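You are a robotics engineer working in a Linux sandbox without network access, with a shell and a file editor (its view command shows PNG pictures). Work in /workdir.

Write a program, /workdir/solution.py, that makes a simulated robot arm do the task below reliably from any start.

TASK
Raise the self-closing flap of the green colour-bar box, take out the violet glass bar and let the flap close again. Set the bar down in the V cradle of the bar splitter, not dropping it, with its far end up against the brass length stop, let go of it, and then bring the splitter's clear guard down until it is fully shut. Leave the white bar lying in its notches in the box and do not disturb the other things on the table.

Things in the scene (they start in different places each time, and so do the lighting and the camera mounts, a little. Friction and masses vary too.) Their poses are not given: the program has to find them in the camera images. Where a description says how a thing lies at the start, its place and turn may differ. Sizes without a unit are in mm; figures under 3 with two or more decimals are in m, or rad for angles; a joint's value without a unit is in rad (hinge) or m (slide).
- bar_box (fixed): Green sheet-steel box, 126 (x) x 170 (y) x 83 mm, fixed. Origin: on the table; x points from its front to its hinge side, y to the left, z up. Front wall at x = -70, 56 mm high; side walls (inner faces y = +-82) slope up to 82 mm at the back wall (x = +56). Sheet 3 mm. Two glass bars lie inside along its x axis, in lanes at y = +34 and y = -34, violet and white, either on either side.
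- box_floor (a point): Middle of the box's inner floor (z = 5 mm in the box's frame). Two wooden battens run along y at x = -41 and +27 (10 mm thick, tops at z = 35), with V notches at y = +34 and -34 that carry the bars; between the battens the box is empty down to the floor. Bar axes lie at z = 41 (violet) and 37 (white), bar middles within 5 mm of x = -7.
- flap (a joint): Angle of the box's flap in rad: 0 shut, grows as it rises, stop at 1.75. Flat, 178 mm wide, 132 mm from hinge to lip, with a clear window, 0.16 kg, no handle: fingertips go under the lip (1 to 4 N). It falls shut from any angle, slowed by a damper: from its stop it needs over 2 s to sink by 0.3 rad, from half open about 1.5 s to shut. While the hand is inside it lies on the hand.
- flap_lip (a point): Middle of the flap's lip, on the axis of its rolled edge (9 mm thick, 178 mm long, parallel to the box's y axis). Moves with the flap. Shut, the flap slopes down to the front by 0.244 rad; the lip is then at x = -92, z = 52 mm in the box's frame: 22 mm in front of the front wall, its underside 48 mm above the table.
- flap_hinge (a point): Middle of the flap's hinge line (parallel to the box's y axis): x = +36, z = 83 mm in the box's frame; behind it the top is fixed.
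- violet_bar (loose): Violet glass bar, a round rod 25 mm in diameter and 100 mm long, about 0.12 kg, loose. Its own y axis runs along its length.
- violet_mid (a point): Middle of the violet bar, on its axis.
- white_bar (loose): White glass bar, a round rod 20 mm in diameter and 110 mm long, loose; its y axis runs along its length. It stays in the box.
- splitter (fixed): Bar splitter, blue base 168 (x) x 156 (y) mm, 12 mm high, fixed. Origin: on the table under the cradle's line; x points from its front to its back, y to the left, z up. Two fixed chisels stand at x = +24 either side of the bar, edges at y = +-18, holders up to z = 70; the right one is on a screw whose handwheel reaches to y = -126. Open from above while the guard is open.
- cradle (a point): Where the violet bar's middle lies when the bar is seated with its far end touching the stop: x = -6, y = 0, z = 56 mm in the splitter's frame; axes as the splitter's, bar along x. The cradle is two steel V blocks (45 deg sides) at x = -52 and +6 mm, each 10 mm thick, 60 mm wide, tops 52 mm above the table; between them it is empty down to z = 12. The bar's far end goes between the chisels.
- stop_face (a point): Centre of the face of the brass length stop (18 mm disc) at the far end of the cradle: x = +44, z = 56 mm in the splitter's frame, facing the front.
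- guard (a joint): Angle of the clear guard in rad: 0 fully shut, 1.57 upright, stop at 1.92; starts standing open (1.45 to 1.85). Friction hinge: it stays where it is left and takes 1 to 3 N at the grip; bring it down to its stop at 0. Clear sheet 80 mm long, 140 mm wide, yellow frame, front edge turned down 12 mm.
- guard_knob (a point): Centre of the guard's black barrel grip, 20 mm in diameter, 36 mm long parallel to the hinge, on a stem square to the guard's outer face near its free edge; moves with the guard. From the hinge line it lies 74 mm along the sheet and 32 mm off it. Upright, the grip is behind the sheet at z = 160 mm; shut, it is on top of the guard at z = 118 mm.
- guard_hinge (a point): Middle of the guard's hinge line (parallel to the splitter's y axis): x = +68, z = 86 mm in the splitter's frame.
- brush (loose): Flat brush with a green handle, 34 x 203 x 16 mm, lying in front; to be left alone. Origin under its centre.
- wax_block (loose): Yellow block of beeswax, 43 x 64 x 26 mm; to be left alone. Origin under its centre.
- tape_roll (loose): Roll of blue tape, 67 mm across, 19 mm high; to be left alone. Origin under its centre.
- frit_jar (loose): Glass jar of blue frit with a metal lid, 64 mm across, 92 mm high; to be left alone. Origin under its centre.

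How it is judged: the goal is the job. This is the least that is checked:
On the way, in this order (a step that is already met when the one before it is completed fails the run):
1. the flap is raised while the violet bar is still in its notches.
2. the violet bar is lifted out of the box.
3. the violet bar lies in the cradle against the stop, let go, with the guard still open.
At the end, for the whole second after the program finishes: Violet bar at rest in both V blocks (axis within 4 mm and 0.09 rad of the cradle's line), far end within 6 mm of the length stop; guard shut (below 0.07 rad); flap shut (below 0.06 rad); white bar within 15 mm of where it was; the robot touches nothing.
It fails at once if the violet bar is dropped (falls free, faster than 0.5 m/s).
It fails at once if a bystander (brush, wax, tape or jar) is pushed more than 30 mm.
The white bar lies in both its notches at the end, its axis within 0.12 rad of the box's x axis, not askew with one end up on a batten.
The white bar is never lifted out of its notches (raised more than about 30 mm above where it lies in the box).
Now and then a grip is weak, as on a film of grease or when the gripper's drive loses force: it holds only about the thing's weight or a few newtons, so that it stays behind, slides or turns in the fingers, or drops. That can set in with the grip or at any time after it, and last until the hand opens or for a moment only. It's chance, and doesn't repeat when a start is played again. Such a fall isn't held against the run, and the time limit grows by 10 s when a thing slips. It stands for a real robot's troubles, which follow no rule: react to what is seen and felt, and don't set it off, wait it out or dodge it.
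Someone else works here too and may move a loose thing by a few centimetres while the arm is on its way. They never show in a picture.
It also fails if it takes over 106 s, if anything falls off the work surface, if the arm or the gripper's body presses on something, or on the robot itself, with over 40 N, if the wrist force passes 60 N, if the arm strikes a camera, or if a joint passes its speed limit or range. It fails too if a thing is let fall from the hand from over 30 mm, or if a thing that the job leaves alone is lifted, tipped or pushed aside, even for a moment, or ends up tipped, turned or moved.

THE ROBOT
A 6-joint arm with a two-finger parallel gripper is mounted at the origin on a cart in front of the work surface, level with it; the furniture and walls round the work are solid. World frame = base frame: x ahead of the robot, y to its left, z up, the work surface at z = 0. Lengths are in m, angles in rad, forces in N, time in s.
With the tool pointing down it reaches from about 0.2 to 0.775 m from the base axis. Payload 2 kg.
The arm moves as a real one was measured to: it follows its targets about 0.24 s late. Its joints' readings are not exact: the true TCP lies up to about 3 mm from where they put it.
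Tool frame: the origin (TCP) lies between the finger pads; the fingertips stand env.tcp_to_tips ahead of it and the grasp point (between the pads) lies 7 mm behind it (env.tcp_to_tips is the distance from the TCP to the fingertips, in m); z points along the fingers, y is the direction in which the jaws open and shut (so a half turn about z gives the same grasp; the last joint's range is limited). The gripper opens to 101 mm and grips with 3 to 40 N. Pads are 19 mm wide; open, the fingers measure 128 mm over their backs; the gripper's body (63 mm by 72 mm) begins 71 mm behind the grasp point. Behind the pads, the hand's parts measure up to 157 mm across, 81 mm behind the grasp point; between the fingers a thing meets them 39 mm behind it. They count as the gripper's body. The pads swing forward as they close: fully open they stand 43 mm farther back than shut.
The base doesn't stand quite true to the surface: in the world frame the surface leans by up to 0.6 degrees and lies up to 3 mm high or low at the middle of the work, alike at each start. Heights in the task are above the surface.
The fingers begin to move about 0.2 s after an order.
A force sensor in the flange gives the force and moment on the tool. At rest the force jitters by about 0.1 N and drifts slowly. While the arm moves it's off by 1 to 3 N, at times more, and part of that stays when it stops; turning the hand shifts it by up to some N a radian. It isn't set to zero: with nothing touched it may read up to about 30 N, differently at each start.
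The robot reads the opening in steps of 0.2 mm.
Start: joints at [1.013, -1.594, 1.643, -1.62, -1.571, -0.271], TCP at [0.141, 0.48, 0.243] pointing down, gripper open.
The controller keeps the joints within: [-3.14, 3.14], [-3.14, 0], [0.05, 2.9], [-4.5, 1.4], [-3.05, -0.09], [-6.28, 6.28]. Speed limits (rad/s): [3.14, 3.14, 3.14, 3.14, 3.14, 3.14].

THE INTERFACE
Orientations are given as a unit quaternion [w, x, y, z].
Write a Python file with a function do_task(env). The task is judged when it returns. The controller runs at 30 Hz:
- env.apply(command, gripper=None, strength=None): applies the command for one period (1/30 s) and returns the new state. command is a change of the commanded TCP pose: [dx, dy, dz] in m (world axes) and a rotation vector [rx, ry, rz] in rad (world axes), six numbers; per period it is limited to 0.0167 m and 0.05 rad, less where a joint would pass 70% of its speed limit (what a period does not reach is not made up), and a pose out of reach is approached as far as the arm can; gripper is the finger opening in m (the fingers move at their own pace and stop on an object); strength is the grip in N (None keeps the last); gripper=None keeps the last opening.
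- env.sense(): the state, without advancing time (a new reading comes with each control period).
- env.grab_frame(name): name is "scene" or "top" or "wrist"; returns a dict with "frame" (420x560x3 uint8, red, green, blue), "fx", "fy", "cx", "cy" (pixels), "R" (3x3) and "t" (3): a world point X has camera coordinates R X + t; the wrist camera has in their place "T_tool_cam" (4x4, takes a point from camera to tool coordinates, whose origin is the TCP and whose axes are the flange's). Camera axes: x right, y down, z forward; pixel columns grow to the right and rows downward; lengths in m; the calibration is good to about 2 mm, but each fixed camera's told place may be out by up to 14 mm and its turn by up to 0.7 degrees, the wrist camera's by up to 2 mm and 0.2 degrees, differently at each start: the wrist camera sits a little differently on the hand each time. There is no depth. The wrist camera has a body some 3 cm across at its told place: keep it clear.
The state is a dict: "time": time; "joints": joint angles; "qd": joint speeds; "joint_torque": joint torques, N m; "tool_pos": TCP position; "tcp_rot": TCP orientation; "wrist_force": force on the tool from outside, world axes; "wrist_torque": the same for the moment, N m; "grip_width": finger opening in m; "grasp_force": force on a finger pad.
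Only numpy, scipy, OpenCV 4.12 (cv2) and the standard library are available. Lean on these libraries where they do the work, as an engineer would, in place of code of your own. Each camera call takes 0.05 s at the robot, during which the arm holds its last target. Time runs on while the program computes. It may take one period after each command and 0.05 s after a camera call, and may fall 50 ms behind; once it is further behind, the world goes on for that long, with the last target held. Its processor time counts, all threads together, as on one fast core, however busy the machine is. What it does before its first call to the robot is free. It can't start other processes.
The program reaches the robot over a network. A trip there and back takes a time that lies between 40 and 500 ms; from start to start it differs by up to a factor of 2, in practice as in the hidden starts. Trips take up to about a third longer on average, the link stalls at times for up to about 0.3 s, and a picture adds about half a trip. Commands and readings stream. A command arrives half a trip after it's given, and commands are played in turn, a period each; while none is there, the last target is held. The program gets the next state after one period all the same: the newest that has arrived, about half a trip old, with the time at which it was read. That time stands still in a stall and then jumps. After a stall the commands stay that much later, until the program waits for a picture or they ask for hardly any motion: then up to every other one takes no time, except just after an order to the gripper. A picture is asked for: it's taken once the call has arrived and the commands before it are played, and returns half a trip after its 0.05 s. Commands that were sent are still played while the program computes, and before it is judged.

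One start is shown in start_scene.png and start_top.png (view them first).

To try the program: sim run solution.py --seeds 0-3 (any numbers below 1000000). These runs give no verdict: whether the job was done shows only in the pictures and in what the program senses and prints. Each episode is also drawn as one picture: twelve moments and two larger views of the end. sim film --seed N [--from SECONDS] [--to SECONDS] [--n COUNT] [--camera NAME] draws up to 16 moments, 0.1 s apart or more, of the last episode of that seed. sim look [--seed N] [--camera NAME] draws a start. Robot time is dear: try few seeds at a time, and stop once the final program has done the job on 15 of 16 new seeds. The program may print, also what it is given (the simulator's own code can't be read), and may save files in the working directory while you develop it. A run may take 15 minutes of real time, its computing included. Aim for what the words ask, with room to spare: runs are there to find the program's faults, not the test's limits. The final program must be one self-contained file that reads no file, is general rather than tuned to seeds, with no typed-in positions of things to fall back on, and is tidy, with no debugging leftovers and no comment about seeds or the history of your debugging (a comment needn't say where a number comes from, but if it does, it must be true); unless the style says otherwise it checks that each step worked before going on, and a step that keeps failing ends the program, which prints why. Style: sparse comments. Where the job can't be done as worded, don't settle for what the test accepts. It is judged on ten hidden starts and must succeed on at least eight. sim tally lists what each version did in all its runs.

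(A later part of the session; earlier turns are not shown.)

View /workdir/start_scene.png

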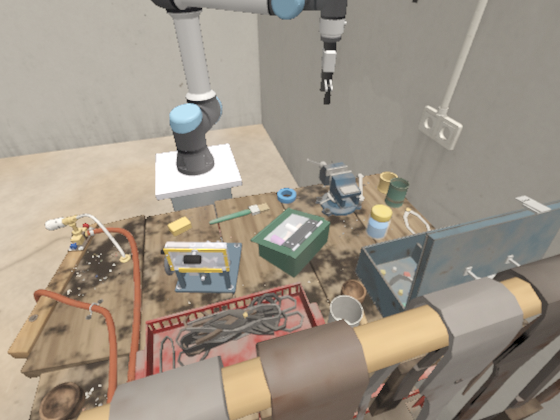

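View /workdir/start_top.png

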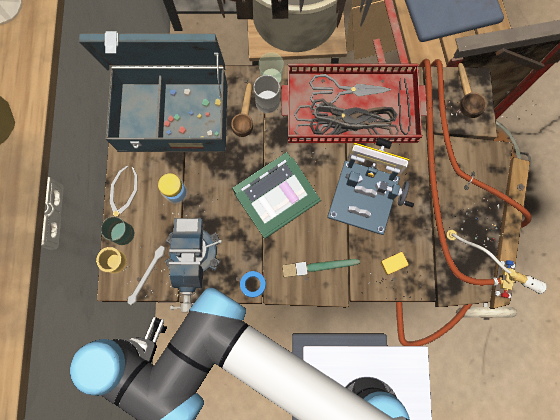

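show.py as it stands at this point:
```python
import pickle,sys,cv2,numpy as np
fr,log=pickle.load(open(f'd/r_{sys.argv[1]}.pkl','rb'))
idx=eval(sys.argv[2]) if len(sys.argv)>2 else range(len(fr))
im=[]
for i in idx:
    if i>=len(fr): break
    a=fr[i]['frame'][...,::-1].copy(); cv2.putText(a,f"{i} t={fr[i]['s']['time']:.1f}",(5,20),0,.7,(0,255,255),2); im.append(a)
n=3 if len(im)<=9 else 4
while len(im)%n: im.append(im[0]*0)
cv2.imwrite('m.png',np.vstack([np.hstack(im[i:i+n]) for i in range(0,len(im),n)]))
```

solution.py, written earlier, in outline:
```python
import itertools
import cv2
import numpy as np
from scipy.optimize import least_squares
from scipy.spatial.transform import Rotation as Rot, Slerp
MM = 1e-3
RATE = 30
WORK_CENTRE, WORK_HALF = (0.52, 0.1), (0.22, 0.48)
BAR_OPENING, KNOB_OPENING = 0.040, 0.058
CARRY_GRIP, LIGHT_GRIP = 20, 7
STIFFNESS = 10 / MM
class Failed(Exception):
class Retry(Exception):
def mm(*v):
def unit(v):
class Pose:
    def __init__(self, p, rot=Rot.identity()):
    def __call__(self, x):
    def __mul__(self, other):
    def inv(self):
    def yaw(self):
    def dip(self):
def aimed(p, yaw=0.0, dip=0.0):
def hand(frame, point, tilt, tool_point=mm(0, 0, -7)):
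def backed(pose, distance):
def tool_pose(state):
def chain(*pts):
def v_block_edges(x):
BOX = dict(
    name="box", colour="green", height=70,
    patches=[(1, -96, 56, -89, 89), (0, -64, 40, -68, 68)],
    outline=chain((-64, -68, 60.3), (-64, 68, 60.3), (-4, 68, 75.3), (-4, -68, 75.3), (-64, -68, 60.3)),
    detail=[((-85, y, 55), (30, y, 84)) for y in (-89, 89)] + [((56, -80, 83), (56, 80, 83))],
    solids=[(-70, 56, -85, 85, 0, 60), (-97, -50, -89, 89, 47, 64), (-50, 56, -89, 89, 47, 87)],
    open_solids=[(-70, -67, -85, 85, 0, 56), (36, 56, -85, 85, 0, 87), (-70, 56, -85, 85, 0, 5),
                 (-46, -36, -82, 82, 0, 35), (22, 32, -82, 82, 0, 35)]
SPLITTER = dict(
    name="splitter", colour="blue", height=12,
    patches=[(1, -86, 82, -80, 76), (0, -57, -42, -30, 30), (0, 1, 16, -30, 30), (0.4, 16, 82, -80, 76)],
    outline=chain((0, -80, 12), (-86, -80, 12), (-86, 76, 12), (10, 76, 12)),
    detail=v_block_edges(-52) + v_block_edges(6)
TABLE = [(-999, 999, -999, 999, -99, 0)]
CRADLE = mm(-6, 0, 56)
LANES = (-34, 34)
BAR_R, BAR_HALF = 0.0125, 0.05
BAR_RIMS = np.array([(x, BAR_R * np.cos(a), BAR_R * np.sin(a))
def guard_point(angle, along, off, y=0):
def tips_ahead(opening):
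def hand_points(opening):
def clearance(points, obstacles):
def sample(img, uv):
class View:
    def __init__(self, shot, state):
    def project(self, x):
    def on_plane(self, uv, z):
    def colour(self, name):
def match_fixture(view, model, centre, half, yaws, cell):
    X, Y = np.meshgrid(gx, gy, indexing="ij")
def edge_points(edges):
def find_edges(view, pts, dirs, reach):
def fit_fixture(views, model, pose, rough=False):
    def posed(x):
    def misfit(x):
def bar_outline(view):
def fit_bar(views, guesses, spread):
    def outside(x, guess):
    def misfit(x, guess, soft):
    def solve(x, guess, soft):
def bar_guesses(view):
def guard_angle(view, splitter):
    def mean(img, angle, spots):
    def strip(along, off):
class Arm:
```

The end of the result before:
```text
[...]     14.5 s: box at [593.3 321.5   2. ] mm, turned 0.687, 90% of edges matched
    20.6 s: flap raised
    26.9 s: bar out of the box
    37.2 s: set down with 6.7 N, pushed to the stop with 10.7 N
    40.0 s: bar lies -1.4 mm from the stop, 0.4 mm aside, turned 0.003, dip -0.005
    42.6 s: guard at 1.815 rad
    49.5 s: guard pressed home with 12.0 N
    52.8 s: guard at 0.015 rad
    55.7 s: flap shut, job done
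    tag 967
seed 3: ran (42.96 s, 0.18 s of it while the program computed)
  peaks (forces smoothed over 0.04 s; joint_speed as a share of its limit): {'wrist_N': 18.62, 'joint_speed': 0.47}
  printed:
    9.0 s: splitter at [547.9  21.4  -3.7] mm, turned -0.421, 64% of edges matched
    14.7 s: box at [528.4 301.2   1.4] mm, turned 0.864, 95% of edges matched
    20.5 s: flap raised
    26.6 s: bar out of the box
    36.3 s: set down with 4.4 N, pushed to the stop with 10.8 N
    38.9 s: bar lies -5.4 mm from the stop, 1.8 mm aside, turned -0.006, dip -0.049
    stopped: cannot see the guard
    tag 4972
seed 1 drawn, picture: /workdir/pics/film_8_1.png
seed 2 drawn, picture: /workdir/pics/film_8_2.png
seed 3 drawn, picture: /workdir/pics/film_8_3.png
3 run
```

```bash
cd /workdir; python3 show.py 9466; cp m.png m2.png; python3 show.py 4972
```

View /workdir/m2.png

View /workdir/m.png

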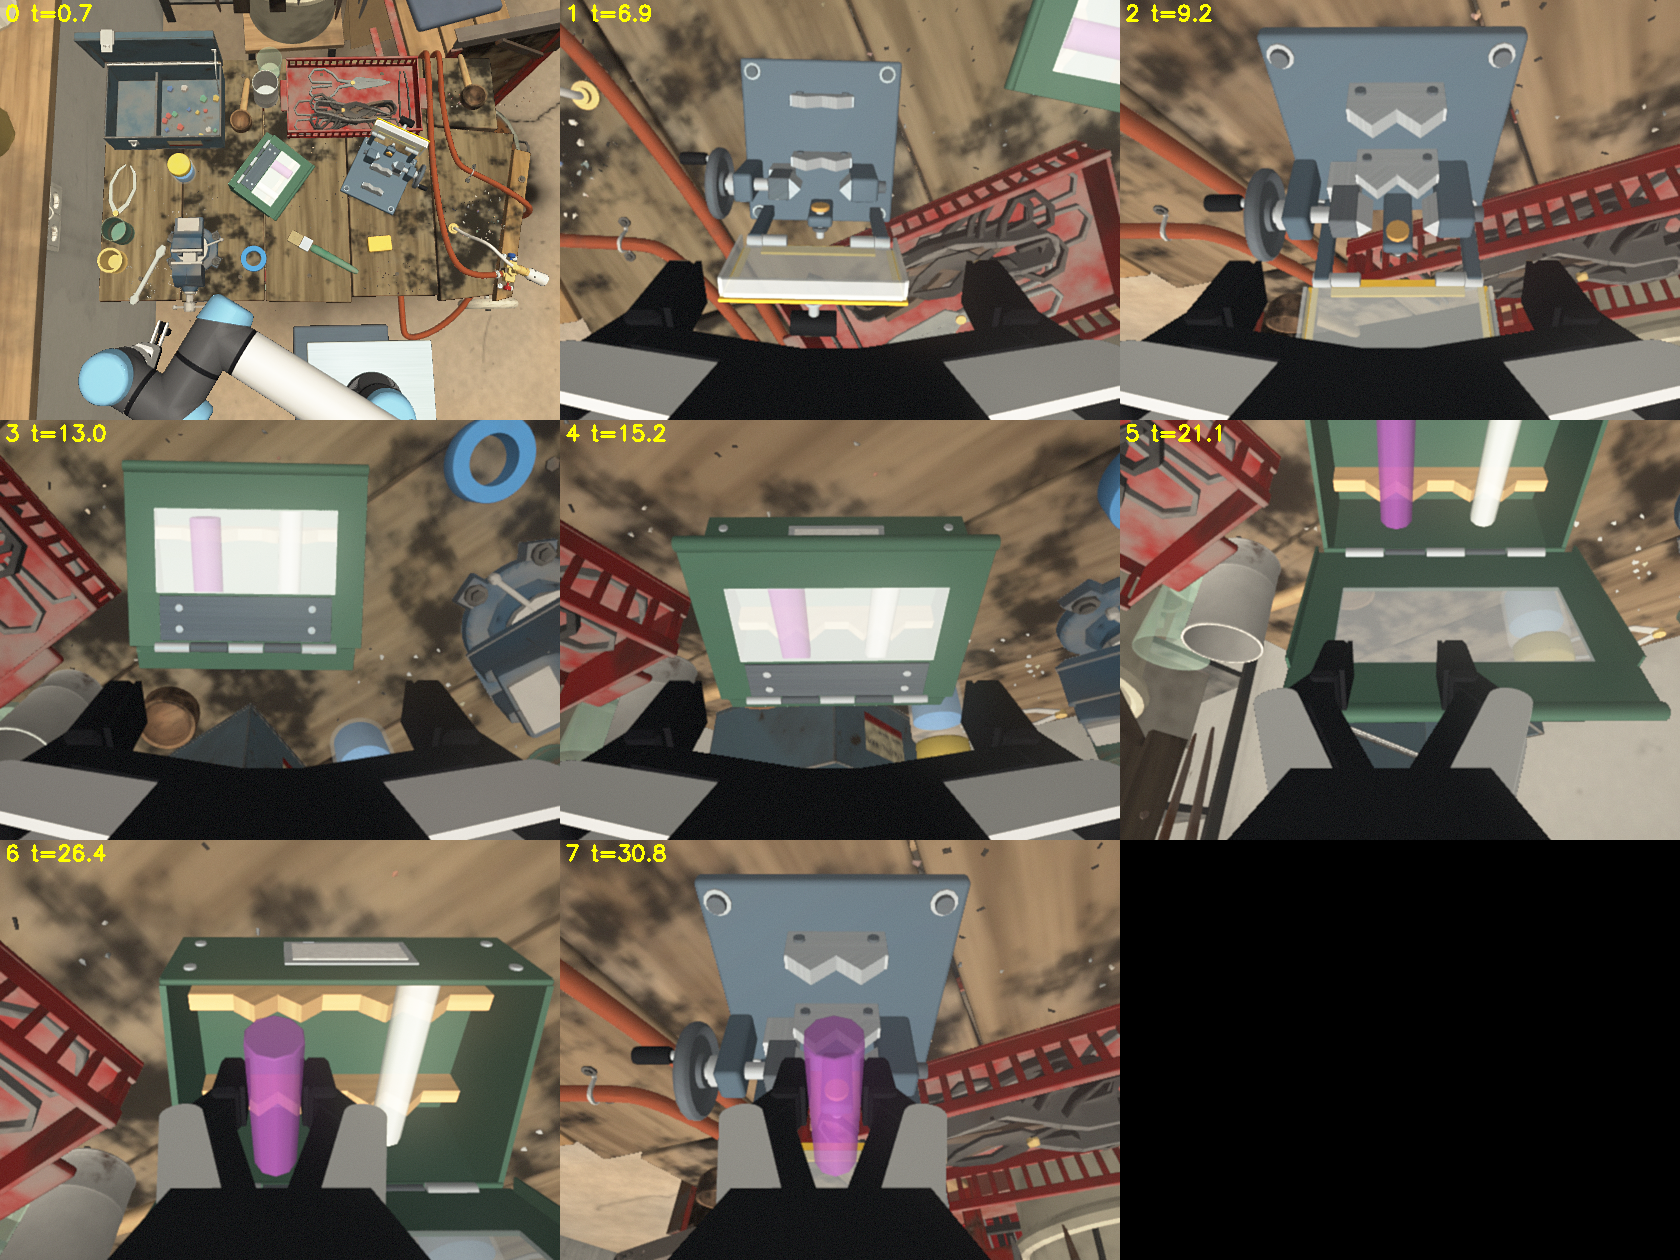

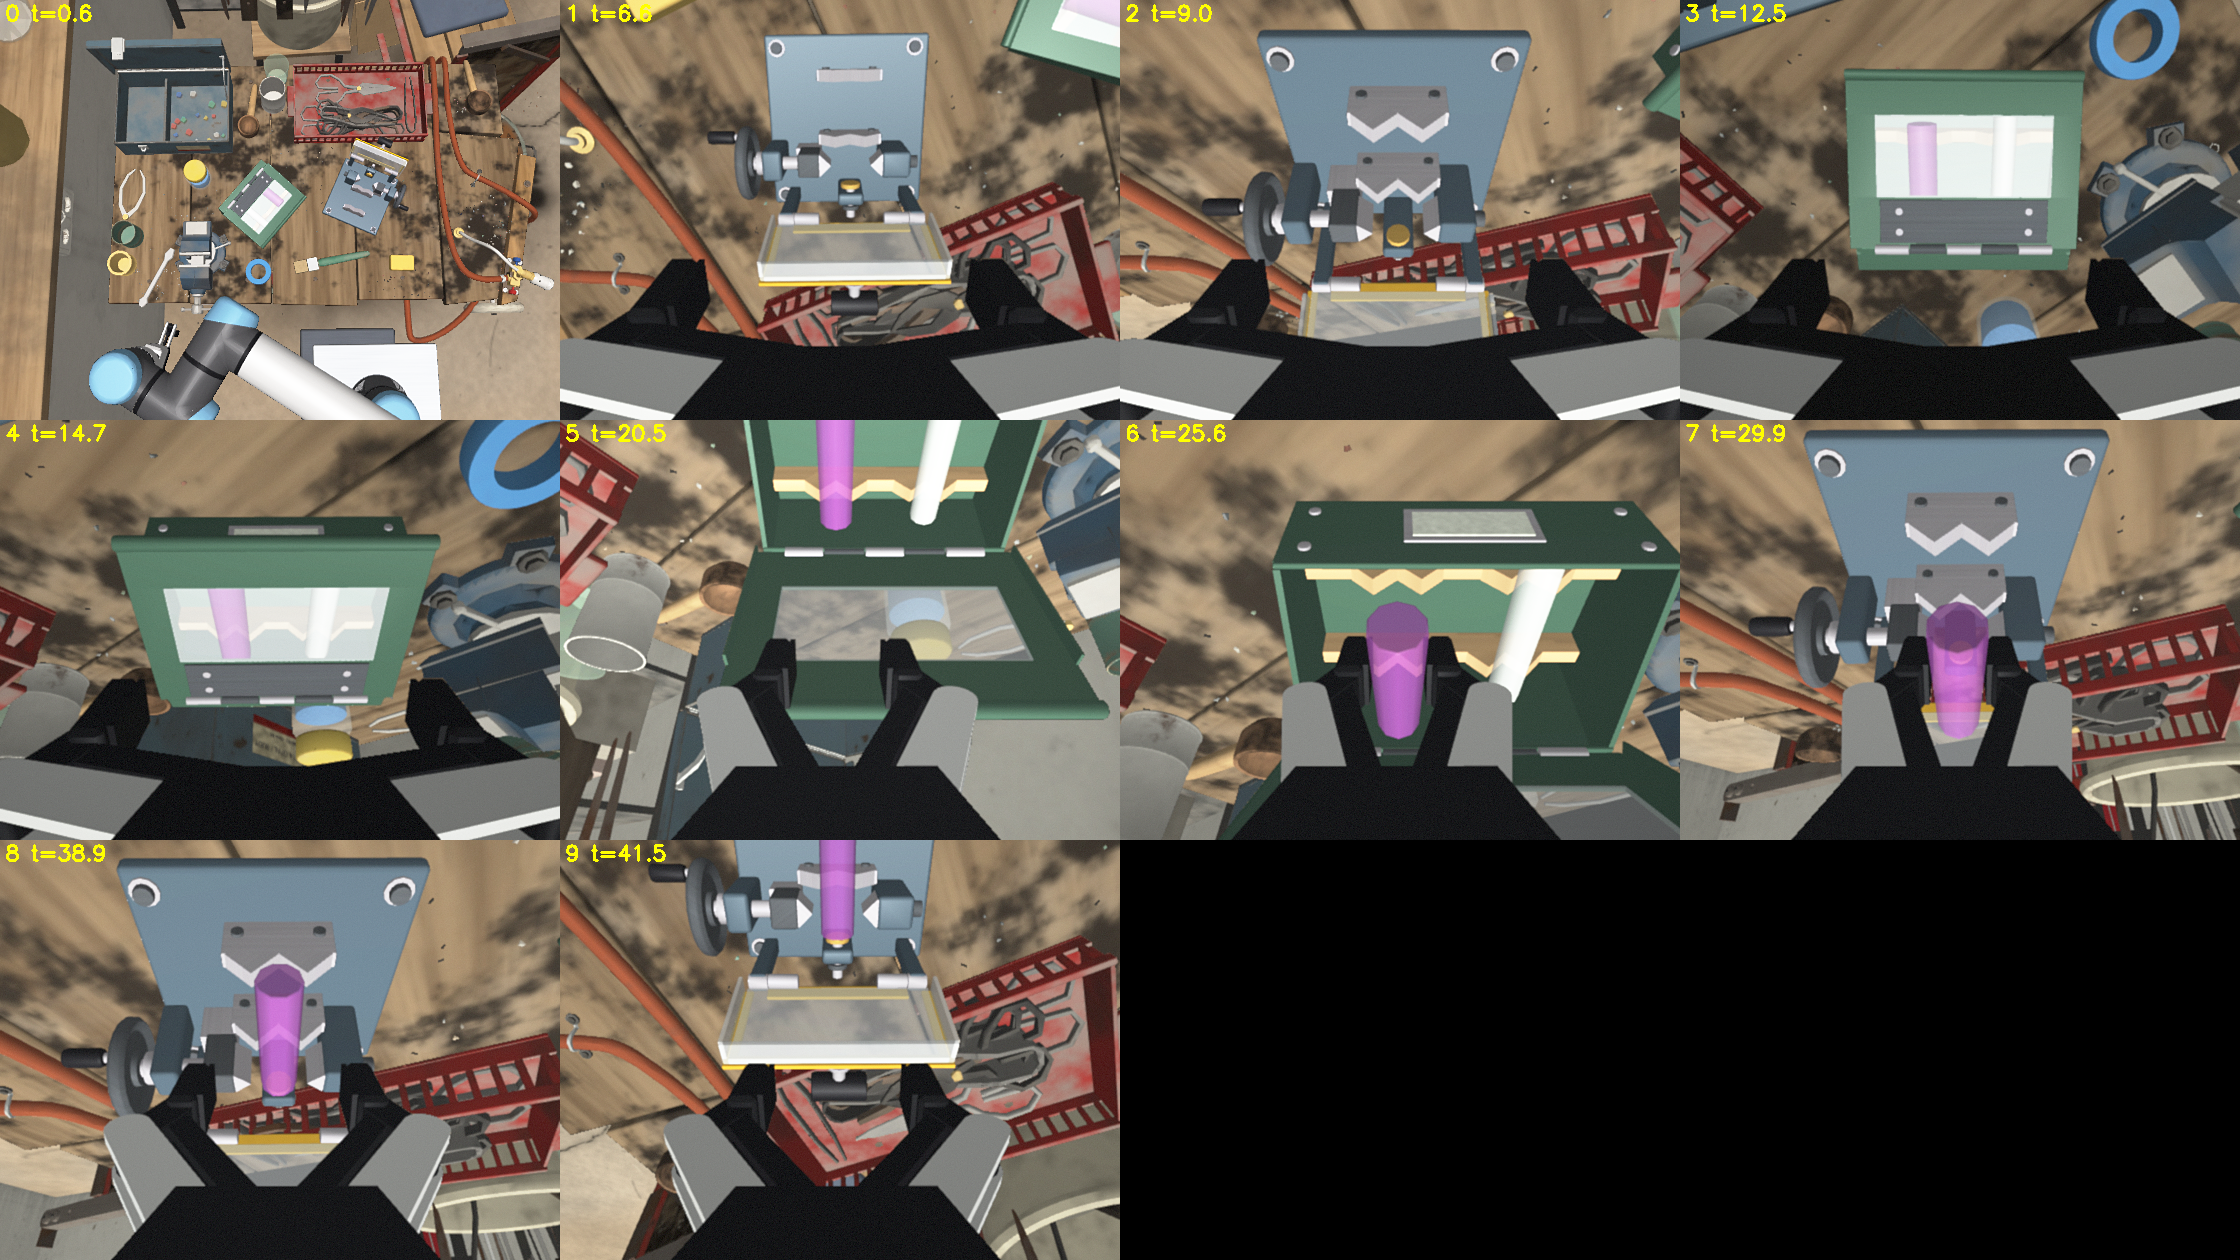

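```bash
cd /workdir; cat > t6.py <<'E'
from solution import *
import pickle,sys
np.set_printoptions(precision=1,suppress=True,linewidth=160)
def load(t):
    fr,log=pickle.load(open(f'd/r_{t}.pkl','rb'));return [View(f,f['s']) for f in fr]
def draw(v,m,p):
    im=cv2.resize(v.rgb[...,::-1].astype(np.uint8),None,fx=3,fy=3,interpolation=cv2.INTER_CUBIC)
    for e in m['outline']+m['detail']:
        a,b=((v.project(p(np.array(e)*MM))+.5)*3-.5)*16; cv2.line(im,tuple(a.astype(int)),tuple(b.astype(int)),(0,0,255),1,cv2.LINE_AA,4)
    return im[30:800,390:1290]
def fix(V,m,i):
    p=match_fixture(V[0],m,WORK_CENTRE,WORK_HALF,np.radians(np.arange(-60,81,5)),.005)
    p=match_fixture(V[i],m,p.p,(.045,.045),p.yaw+np.radians(np.arange(-10,11,2.5)),.0025)
    p0,q=fit_fixture(V[i:i+1],m,p,True)
    return p0,*fit_fixture(V[i:i+2],m,p0)
if __name__=='__main__':
  out=[]
  for t in sys.argv[1:]:
    V=load(t);p0,p,q=fix(V,SPLITTER,1)
    print(t,q,p.p*1e3,p.rot.as_euler('ZYX',degrees=True),(p.inv()*p0).p*1e3)
    for i in (1,2,7,8):
        if i<len(V): a,b=fit_fixture([V[i]],SPLITTER,p);print('  ',i,round(b,2),(p.inv()*a)(CRADLE)*1e3,(p.inv()*a).rot.as_euler('ZYX',degrees=True))
    out.append(np.hstack([draw(v,SPLITTER,p) for v in V[1:3]]))
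  cv2.imwrite('m.png',np.vstack(out[-2:]))
E
python3 t6.py s1a 9466 967 4972
```

View /workdir/m.png

```text
s1a 0.7380952380952381 [566.8 -38.4   2.1] [-16.4  -0.2  -0.5] [-0.3 -0.7 -2.1]
   1 0.86 [-5.7 -0.8 54. ] [0.1 0.5 0.2]
   2 0.76 [-4.5  0.3 55. ] [ 0.3 -0.7  0.1]
   7 0.76 [-5.3  0.3 55.3] [ 0.3 -0.7  0.2]
   8 0.74 [-4.3  0.4 55.1] [ 0.3 -0.7  0.1]
9466 0.7857142857142857 [592.4 -47.9   2.1] [-26.6  -0.1  -0.1] [-0.6 -0.2 -1.5]
   1 0.9 [-5.7 -0.3 54.6] [-0.   0.9  0.1]
   2 0.79 [-4.7  0.1 55.2] [ 0.1 -0.9 -0. ]
   7 0.71 [-5.1  0.1 55.3] [ 0.1 -1.   0. ]
967 0.6934523809523809 [528.6   1.2   1.5] [-14.8   0.   -0.2] [-0.6 -0.2 -3. ]
   1 0.89 [-5.5 -0.3 53. ] [-0.1  1.1  0.1]
   2 0.66 [-8.8  2.2 57. ] [-1.4 -1.9 -2.4]
   7 0.62 [-4.4 -0.  54.7] [ 0.2 -1.1  0.1]
   8 0.63 [-3.7  0.2 54.7] [ 0.4 -0.8  0.1]
4972 0.6369047619047619 [547.9  21.4  -3.7] [-24.1   0.8   0.6] [ 0.2 -0.1 -0.4]
   1 0.95 [-5.8  0.6 55.6] [-0.2 -0.1 -0.7]
   2 0.61 [-7.7 -0.4 58.1] [0.7 1.5 1.3]
   7 0.61 [-7.8 -0.5 58.3] [0.7 0.9 1.2]
   8 0.6 [-7.8 -0.4 58. ] [0.8 1.2 1.2]
```

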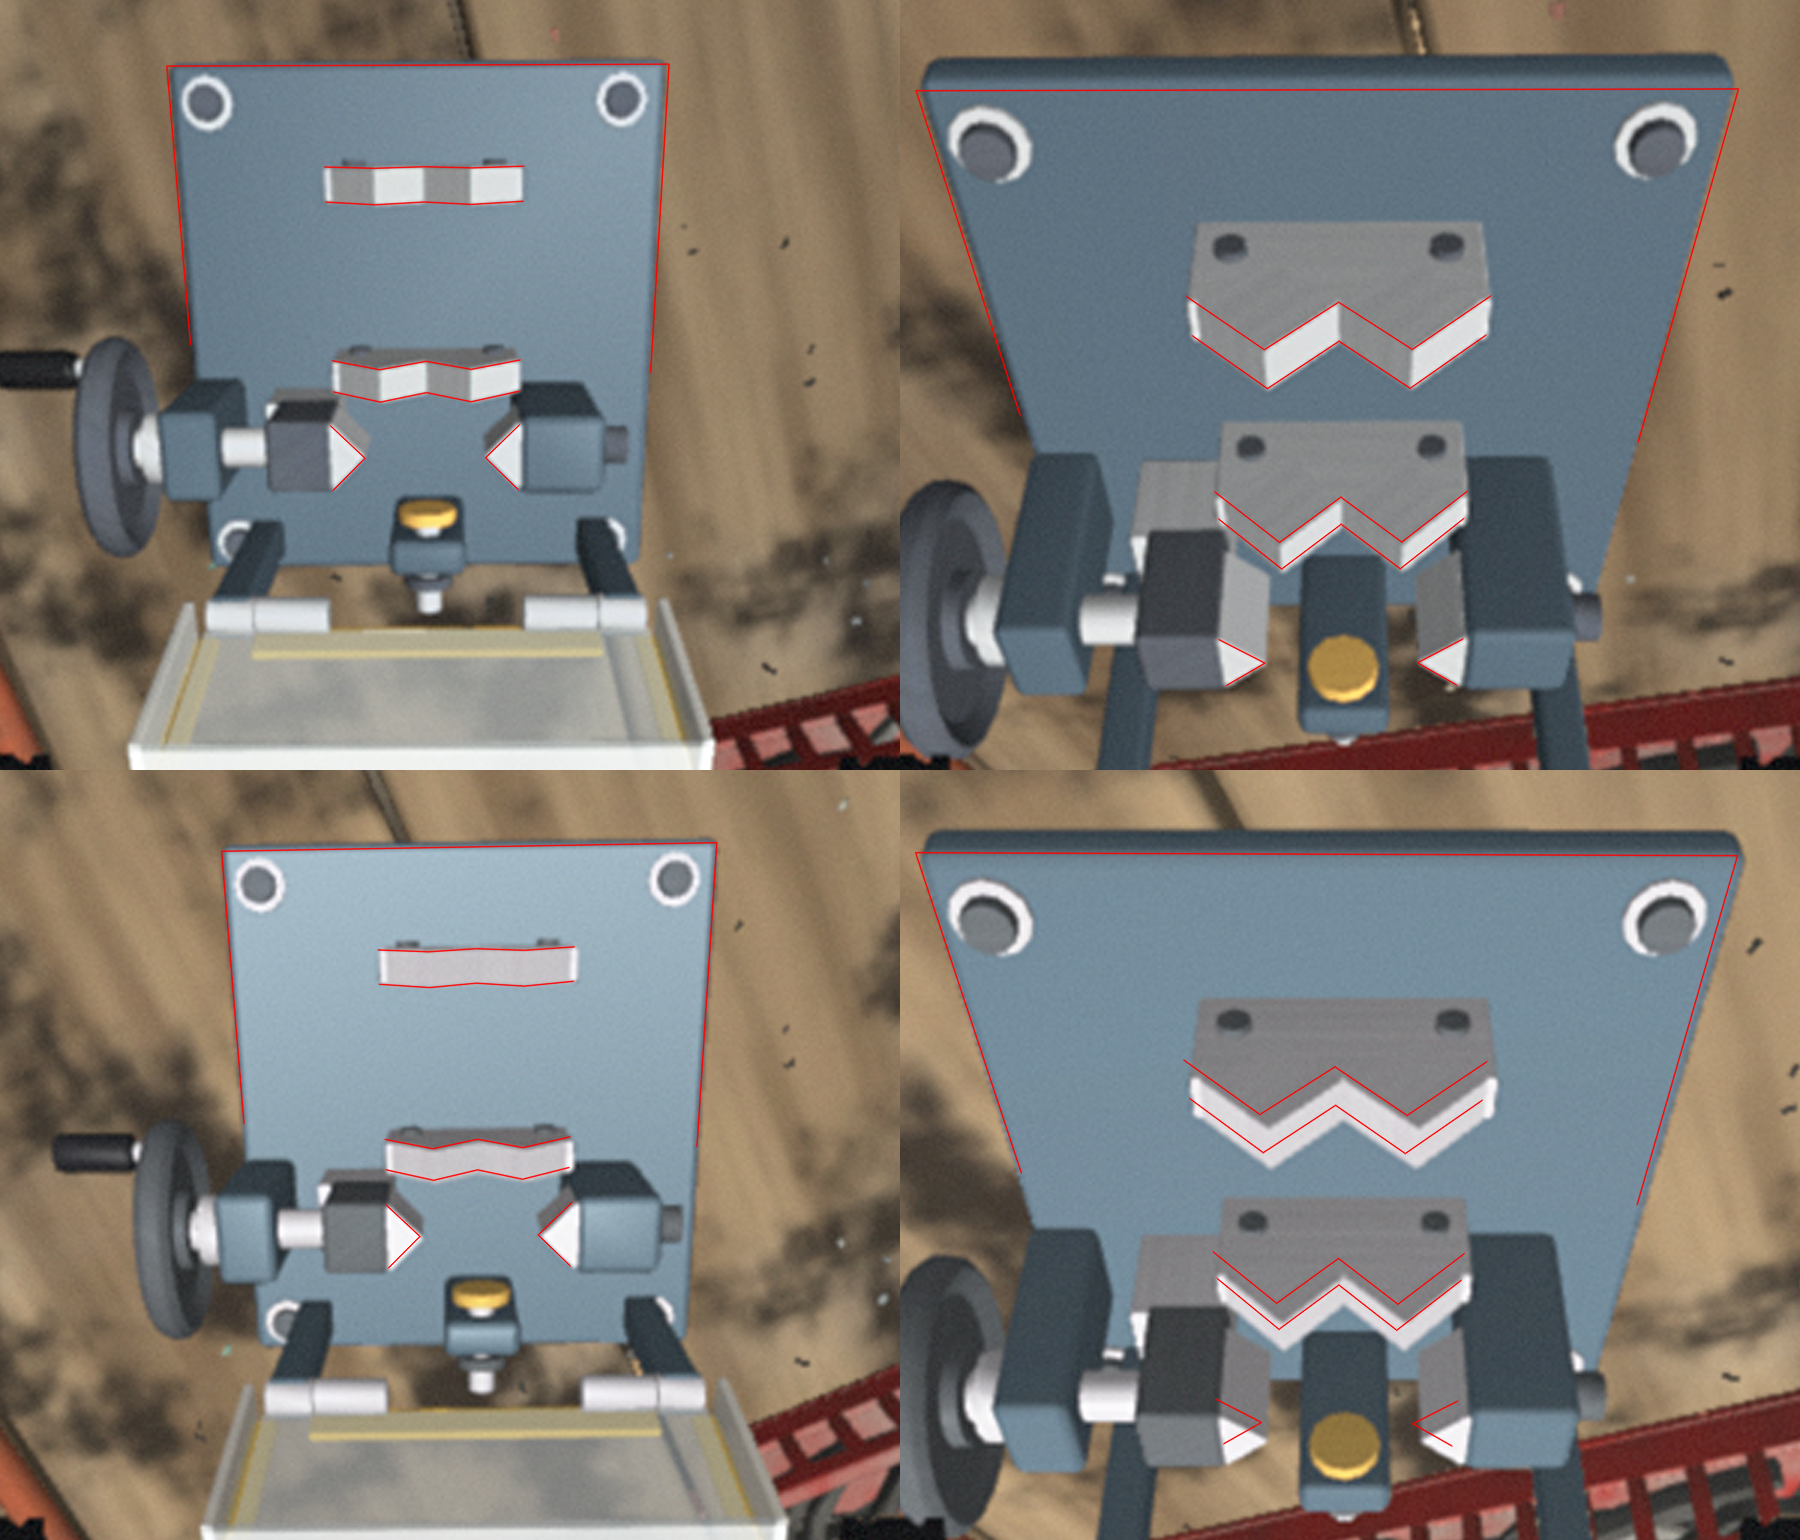

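```bash
cd /workdir; cat > t7.py <<'E'
from t6 import *
import solution as S
det=SPLITTER['detail']+[((x,-28,12),(x,28,12)) for x in(-57,1)]
M=dict(outline=[],detail=det)
test=[((0,-80,10),(-86,-80,10)),((-86,-80,10),(-86,76,10)),((-86,-80,2),(-86,76,2)),((-86,76,10),(10,76,10))]
R=[]
for t in 's1a 9466 967 4972'.split():
    V=load(t);p0,_,_=fix(V,SPLITTER,1)
    p,q=max((fit_fixture(V[1:3],M,Pose(mm(0,0,z))*p0) for z in(-3,0,3,6)),key=lambda r:r[1])
    print(t,q,p.p*1e3,p.rot.as_euler('ZYX',degrees=True),(p.inv()*p0).p*1e3)
    for i in (1,2): a,b=fit_fixture([V[i]],M,p);print('  ',i,round(b,2),(p.inv()*a)(CRADLE)*1e3,(p.inv()*a).rot.as_euler('ZYX',degrees=True))
    r=[]
    for e in test+det:
        for v in V[1:3]:
            pts,d=edge_points([e]);ok,uv,n=find_edges(v,p(pts),d@p.R.T,3);r.append(np.median(((uv-v.project(p(pts[ok])))*n).sum(1)) if ok.any() else np.nan)
    R.append(r)
R=np.array(R).reshape(4,-1,2)
for k,e in enumerate(test+det): print(e,R[:,k,0],R[:,k,1])
E
python3 t7.py
cat > t8.py <<'E'
from t6 import *
rows=[]
for t,ids in(('s1a',(3,7,9,10)),('9466',(3,4,6,7)),('967',(3,7,9,10)),('4972',(3,7,8,9))):
    V=load(t);row=[]
    for i in ids:
        r,g,b=cv2.split(cv2.GaussianBlur(V[i].rgb,(0,0),.6));l=(r+g+b)/3+25
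        least,most=np.minimum(r,b)-g,np.maximum(r,b)-g
        row.append(np.dstack([(least>.012*(r+g+b)+5)*255,np.clip((least/np.maximum(most,1)>.15)*(least>8)*255,0,255),V[i].colour('yellow')*255]))
    rows.append(np.hstack(row))
cv2.imwrite('m.png',np.vstack(rows).astype(np.uint8))
V=load('4972');print(V[9].rgb[222:232,280-60].astype(int),V[9].rgb[232:262:2,292].astype(int))
V=load('9466');print(V[7].rgb[295:315,272].astype(int))
E
python3 t8.py
```

View /workdir/m.png

```text
s1a 0.9955357142857143 [567.4 -38.    2.5] [-16.1  -0.8  -0. ] [-0.8 -1.3 -2.5]
   1 1.0 [-5.8 -0.7 54.3] [0.2 0.  0. ]
   2 1.0 [-6.2  0.1 56.2] [ 0.1  0.2 -0. ]
9466 0.9464285714285714 [593.  -47.9   2.7] [-26.5  -0.7  -0. ] [-1.1 -0.5 -2.1]
   1 0.88 [-5.6 -0.4 53.8] [ 0.1 -0.2  0. ]
   2 1.0 [-5.8  0.1 55.8] [ 0. -0. -0.]
967 0.9151785714285714 [529.2   1.4   2.1] [-14.5  -0.5  -0. ] [-1.2 -0.5 -3.6]
   1 1.0 [-5.7 -0.2 53.4] [-0.1  0.   0. ]
   2 0.83 [-5.8  0.  55.9] [0.1 0.1 0. ]
4972 0.9866071428571429 [549.2  21.8   2. ] [-24.4  -0.8   0. ] [-0.9 -1.  -6.1]
   1 1.0 [-5.8 -0.7 54. ] [ 0.2 -0.  -0. ]
   2 1.0 [-6.   0.1 56.1] [ 0.   0.1 -0. ]
((0, -80, 10), (-86, -80, 10)) [ 0.9  0.  -1.2 -0.4] [0.7 0.3 0.2 0.4]
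((-86, -80, 10), (-86, 76, 10)) [1.7 1.3 1.5 0.8] [3.  2.9 2.7 2.8]
((-86, -80, 2), (-86, 76, 2)) [1.1 1.3 2.  1.3] [3.1 3.1 2.9 3. ]
((-86, 76, 10), (10, 76, 10)) [-1.5 -0.7 -0.9 -2.8] [-0.3 -0.2 -0.3 -0. ]
((-57, -30, 36.5), (-57, -14, 52)) [ 0.1 -0.1  0.   0. ] [ 0.1  0.2 -0.2  0.1]
((-57, -14, 52), (-57, 0, 38.3)) [-0.1  0.1  0.  -0.1] [ 0.   0.1  0.  -0. ]
((-57, 0, 38.3), (-57, 14, 52)) [-0.1  0.  -0.2 -0.3] [0.4 0.3 nan 0.3]
((-57, 14, 52), (-57, 30, 36.5)) [ 0.2  0.1 -0.   0.3] [0.1 0.1 0.2 0.1]
((-47, -30, 36.5), (-47, -14, 52)) [-0.1 -0.2  0.  -0. ] [-0.1 -0.1 -0.1 -0.2]
((-47, -14, 52), (-47, 0, 38.3)) [ 0.  -0.  -0.1  0.1] [-0.3 -0.1 -0.3 -0.2]
((-47, 0, 38.3), (-47, 14, 52)) [ 0.  -0.2 -0.1  0.1] [ 0.2  0.  -0.1 -0. ]
((-47, 14, 52), (-47, 30, 36.5)) [ 0.3  0.  -0.1  0.3] [-0.2 -0.  -0.2 -0.4]
((1, -30, 36.5), (1, -14, 52)) [-0.2 -0.1  0.2 -0. ] [-0.3 -0.1 -0.4 -0. ]
((1, -14, 52), (1, 0, 38.3)) [0.3 0.1 0.3 0.3] [-0.1 -0.1 -0.1 -0.1]
((1, 0, 38.3), (1, 14, 52)) [-0.   0.   0.2  0.1] [ 0.1 -0.   nan  0.1]
((1, 14, 52), (1, 30, 36.5)) [0.4 0.3 0.3 0.5] [-0.2 -0.  -0.1 -0.3]
((11, -30, 36.5), (11, -14, 52)) [-0.1 -0.2  0.2 -0.1] [-0.4 -0.4 -0.3 -0.5]
((11, -14, 52), (11, 0, 38.3)) [0.1 0.  0.1 0.2] [-0.5 -0.4 -0.5 -0.5]
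((11, 0, 38.3), (11, 14, 52)) [-0.  -0.2 -0.  -0.1] [-0.3 -0.3 -0.4 -0.3]
((11, 14, 52), (11, 30, 36.5)) [0.3 0.1 0.1 0.3] [-0.4 -0.2 -0.3 -0.4]
((14, -28, 70), (24, -18, 70)) [-0.1  0.3  0.5  0. ] [1.  1.1 1.  1.2]
((24, -18, 70), (34, -28, 70)) [-0.5 -0.1 -0.4 -0.2] [-0.3 -0.4 -0.5 -0.3]
((14, 28, 70), (24, 18, 70)) [-1.  -0.7 -1.  -1.1] [-0.9 -1.1 -1.1 -1. ]
((24, 18, 70), (34, 28, 70)) [-0.3 -0.1  0.1 -0.6] [0.8 1.1 0.6 0.8]
((-57, -28, 12), (-57, 28, 12)) [-0.6 -3.  -0.6 -1. ] [0.1 0.  0.  0.1]
((1, -28, 12), (1, 28, 12)) [ 0.1 -0.1  0.1  0.3] [-0.  -0.2 -0.3 -0.2]
[[250 251 253]
 [231 228 208]
 [195 161  98]
 [225 175  54]
 [255 230  77]
 [255 242  85]
 [255 228  75]
 [161 114  43]
 [ 74  21  21]
 [ 80  27  29]] [[ 30  25  29]
 [ 32  30  36]
 [ 32  33  34]
 [ 35  35  37]
 [ 40  37  41]
 [ 37  40  42]
 [ 52  56  55]
 [ 68  68  68]
 [ 85  84  87]
 [ 97  96 101]
 [ 92  93  97]
 [ 77  77  81]
 [ 58  59  63]
 [ 45  45  51]
 [ 54  56  56]]
[[182  94 179]
 [184  98 182]
 [184  98 183]
 [184  96 181]
 [185  96 182]
 [184  95 182]
 [190 102 186]
 [192 103 182]
 [211 112 180]
 [212 113 175]
 [216 117 181]
 [214 116 179]
 [214 117 179]
 [215 118 181]
 [210 117 178]
 [204 120 182]
 [200 130 189]
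 [203 134 193]
 [201 130 191]
 [204 132 191]]
```

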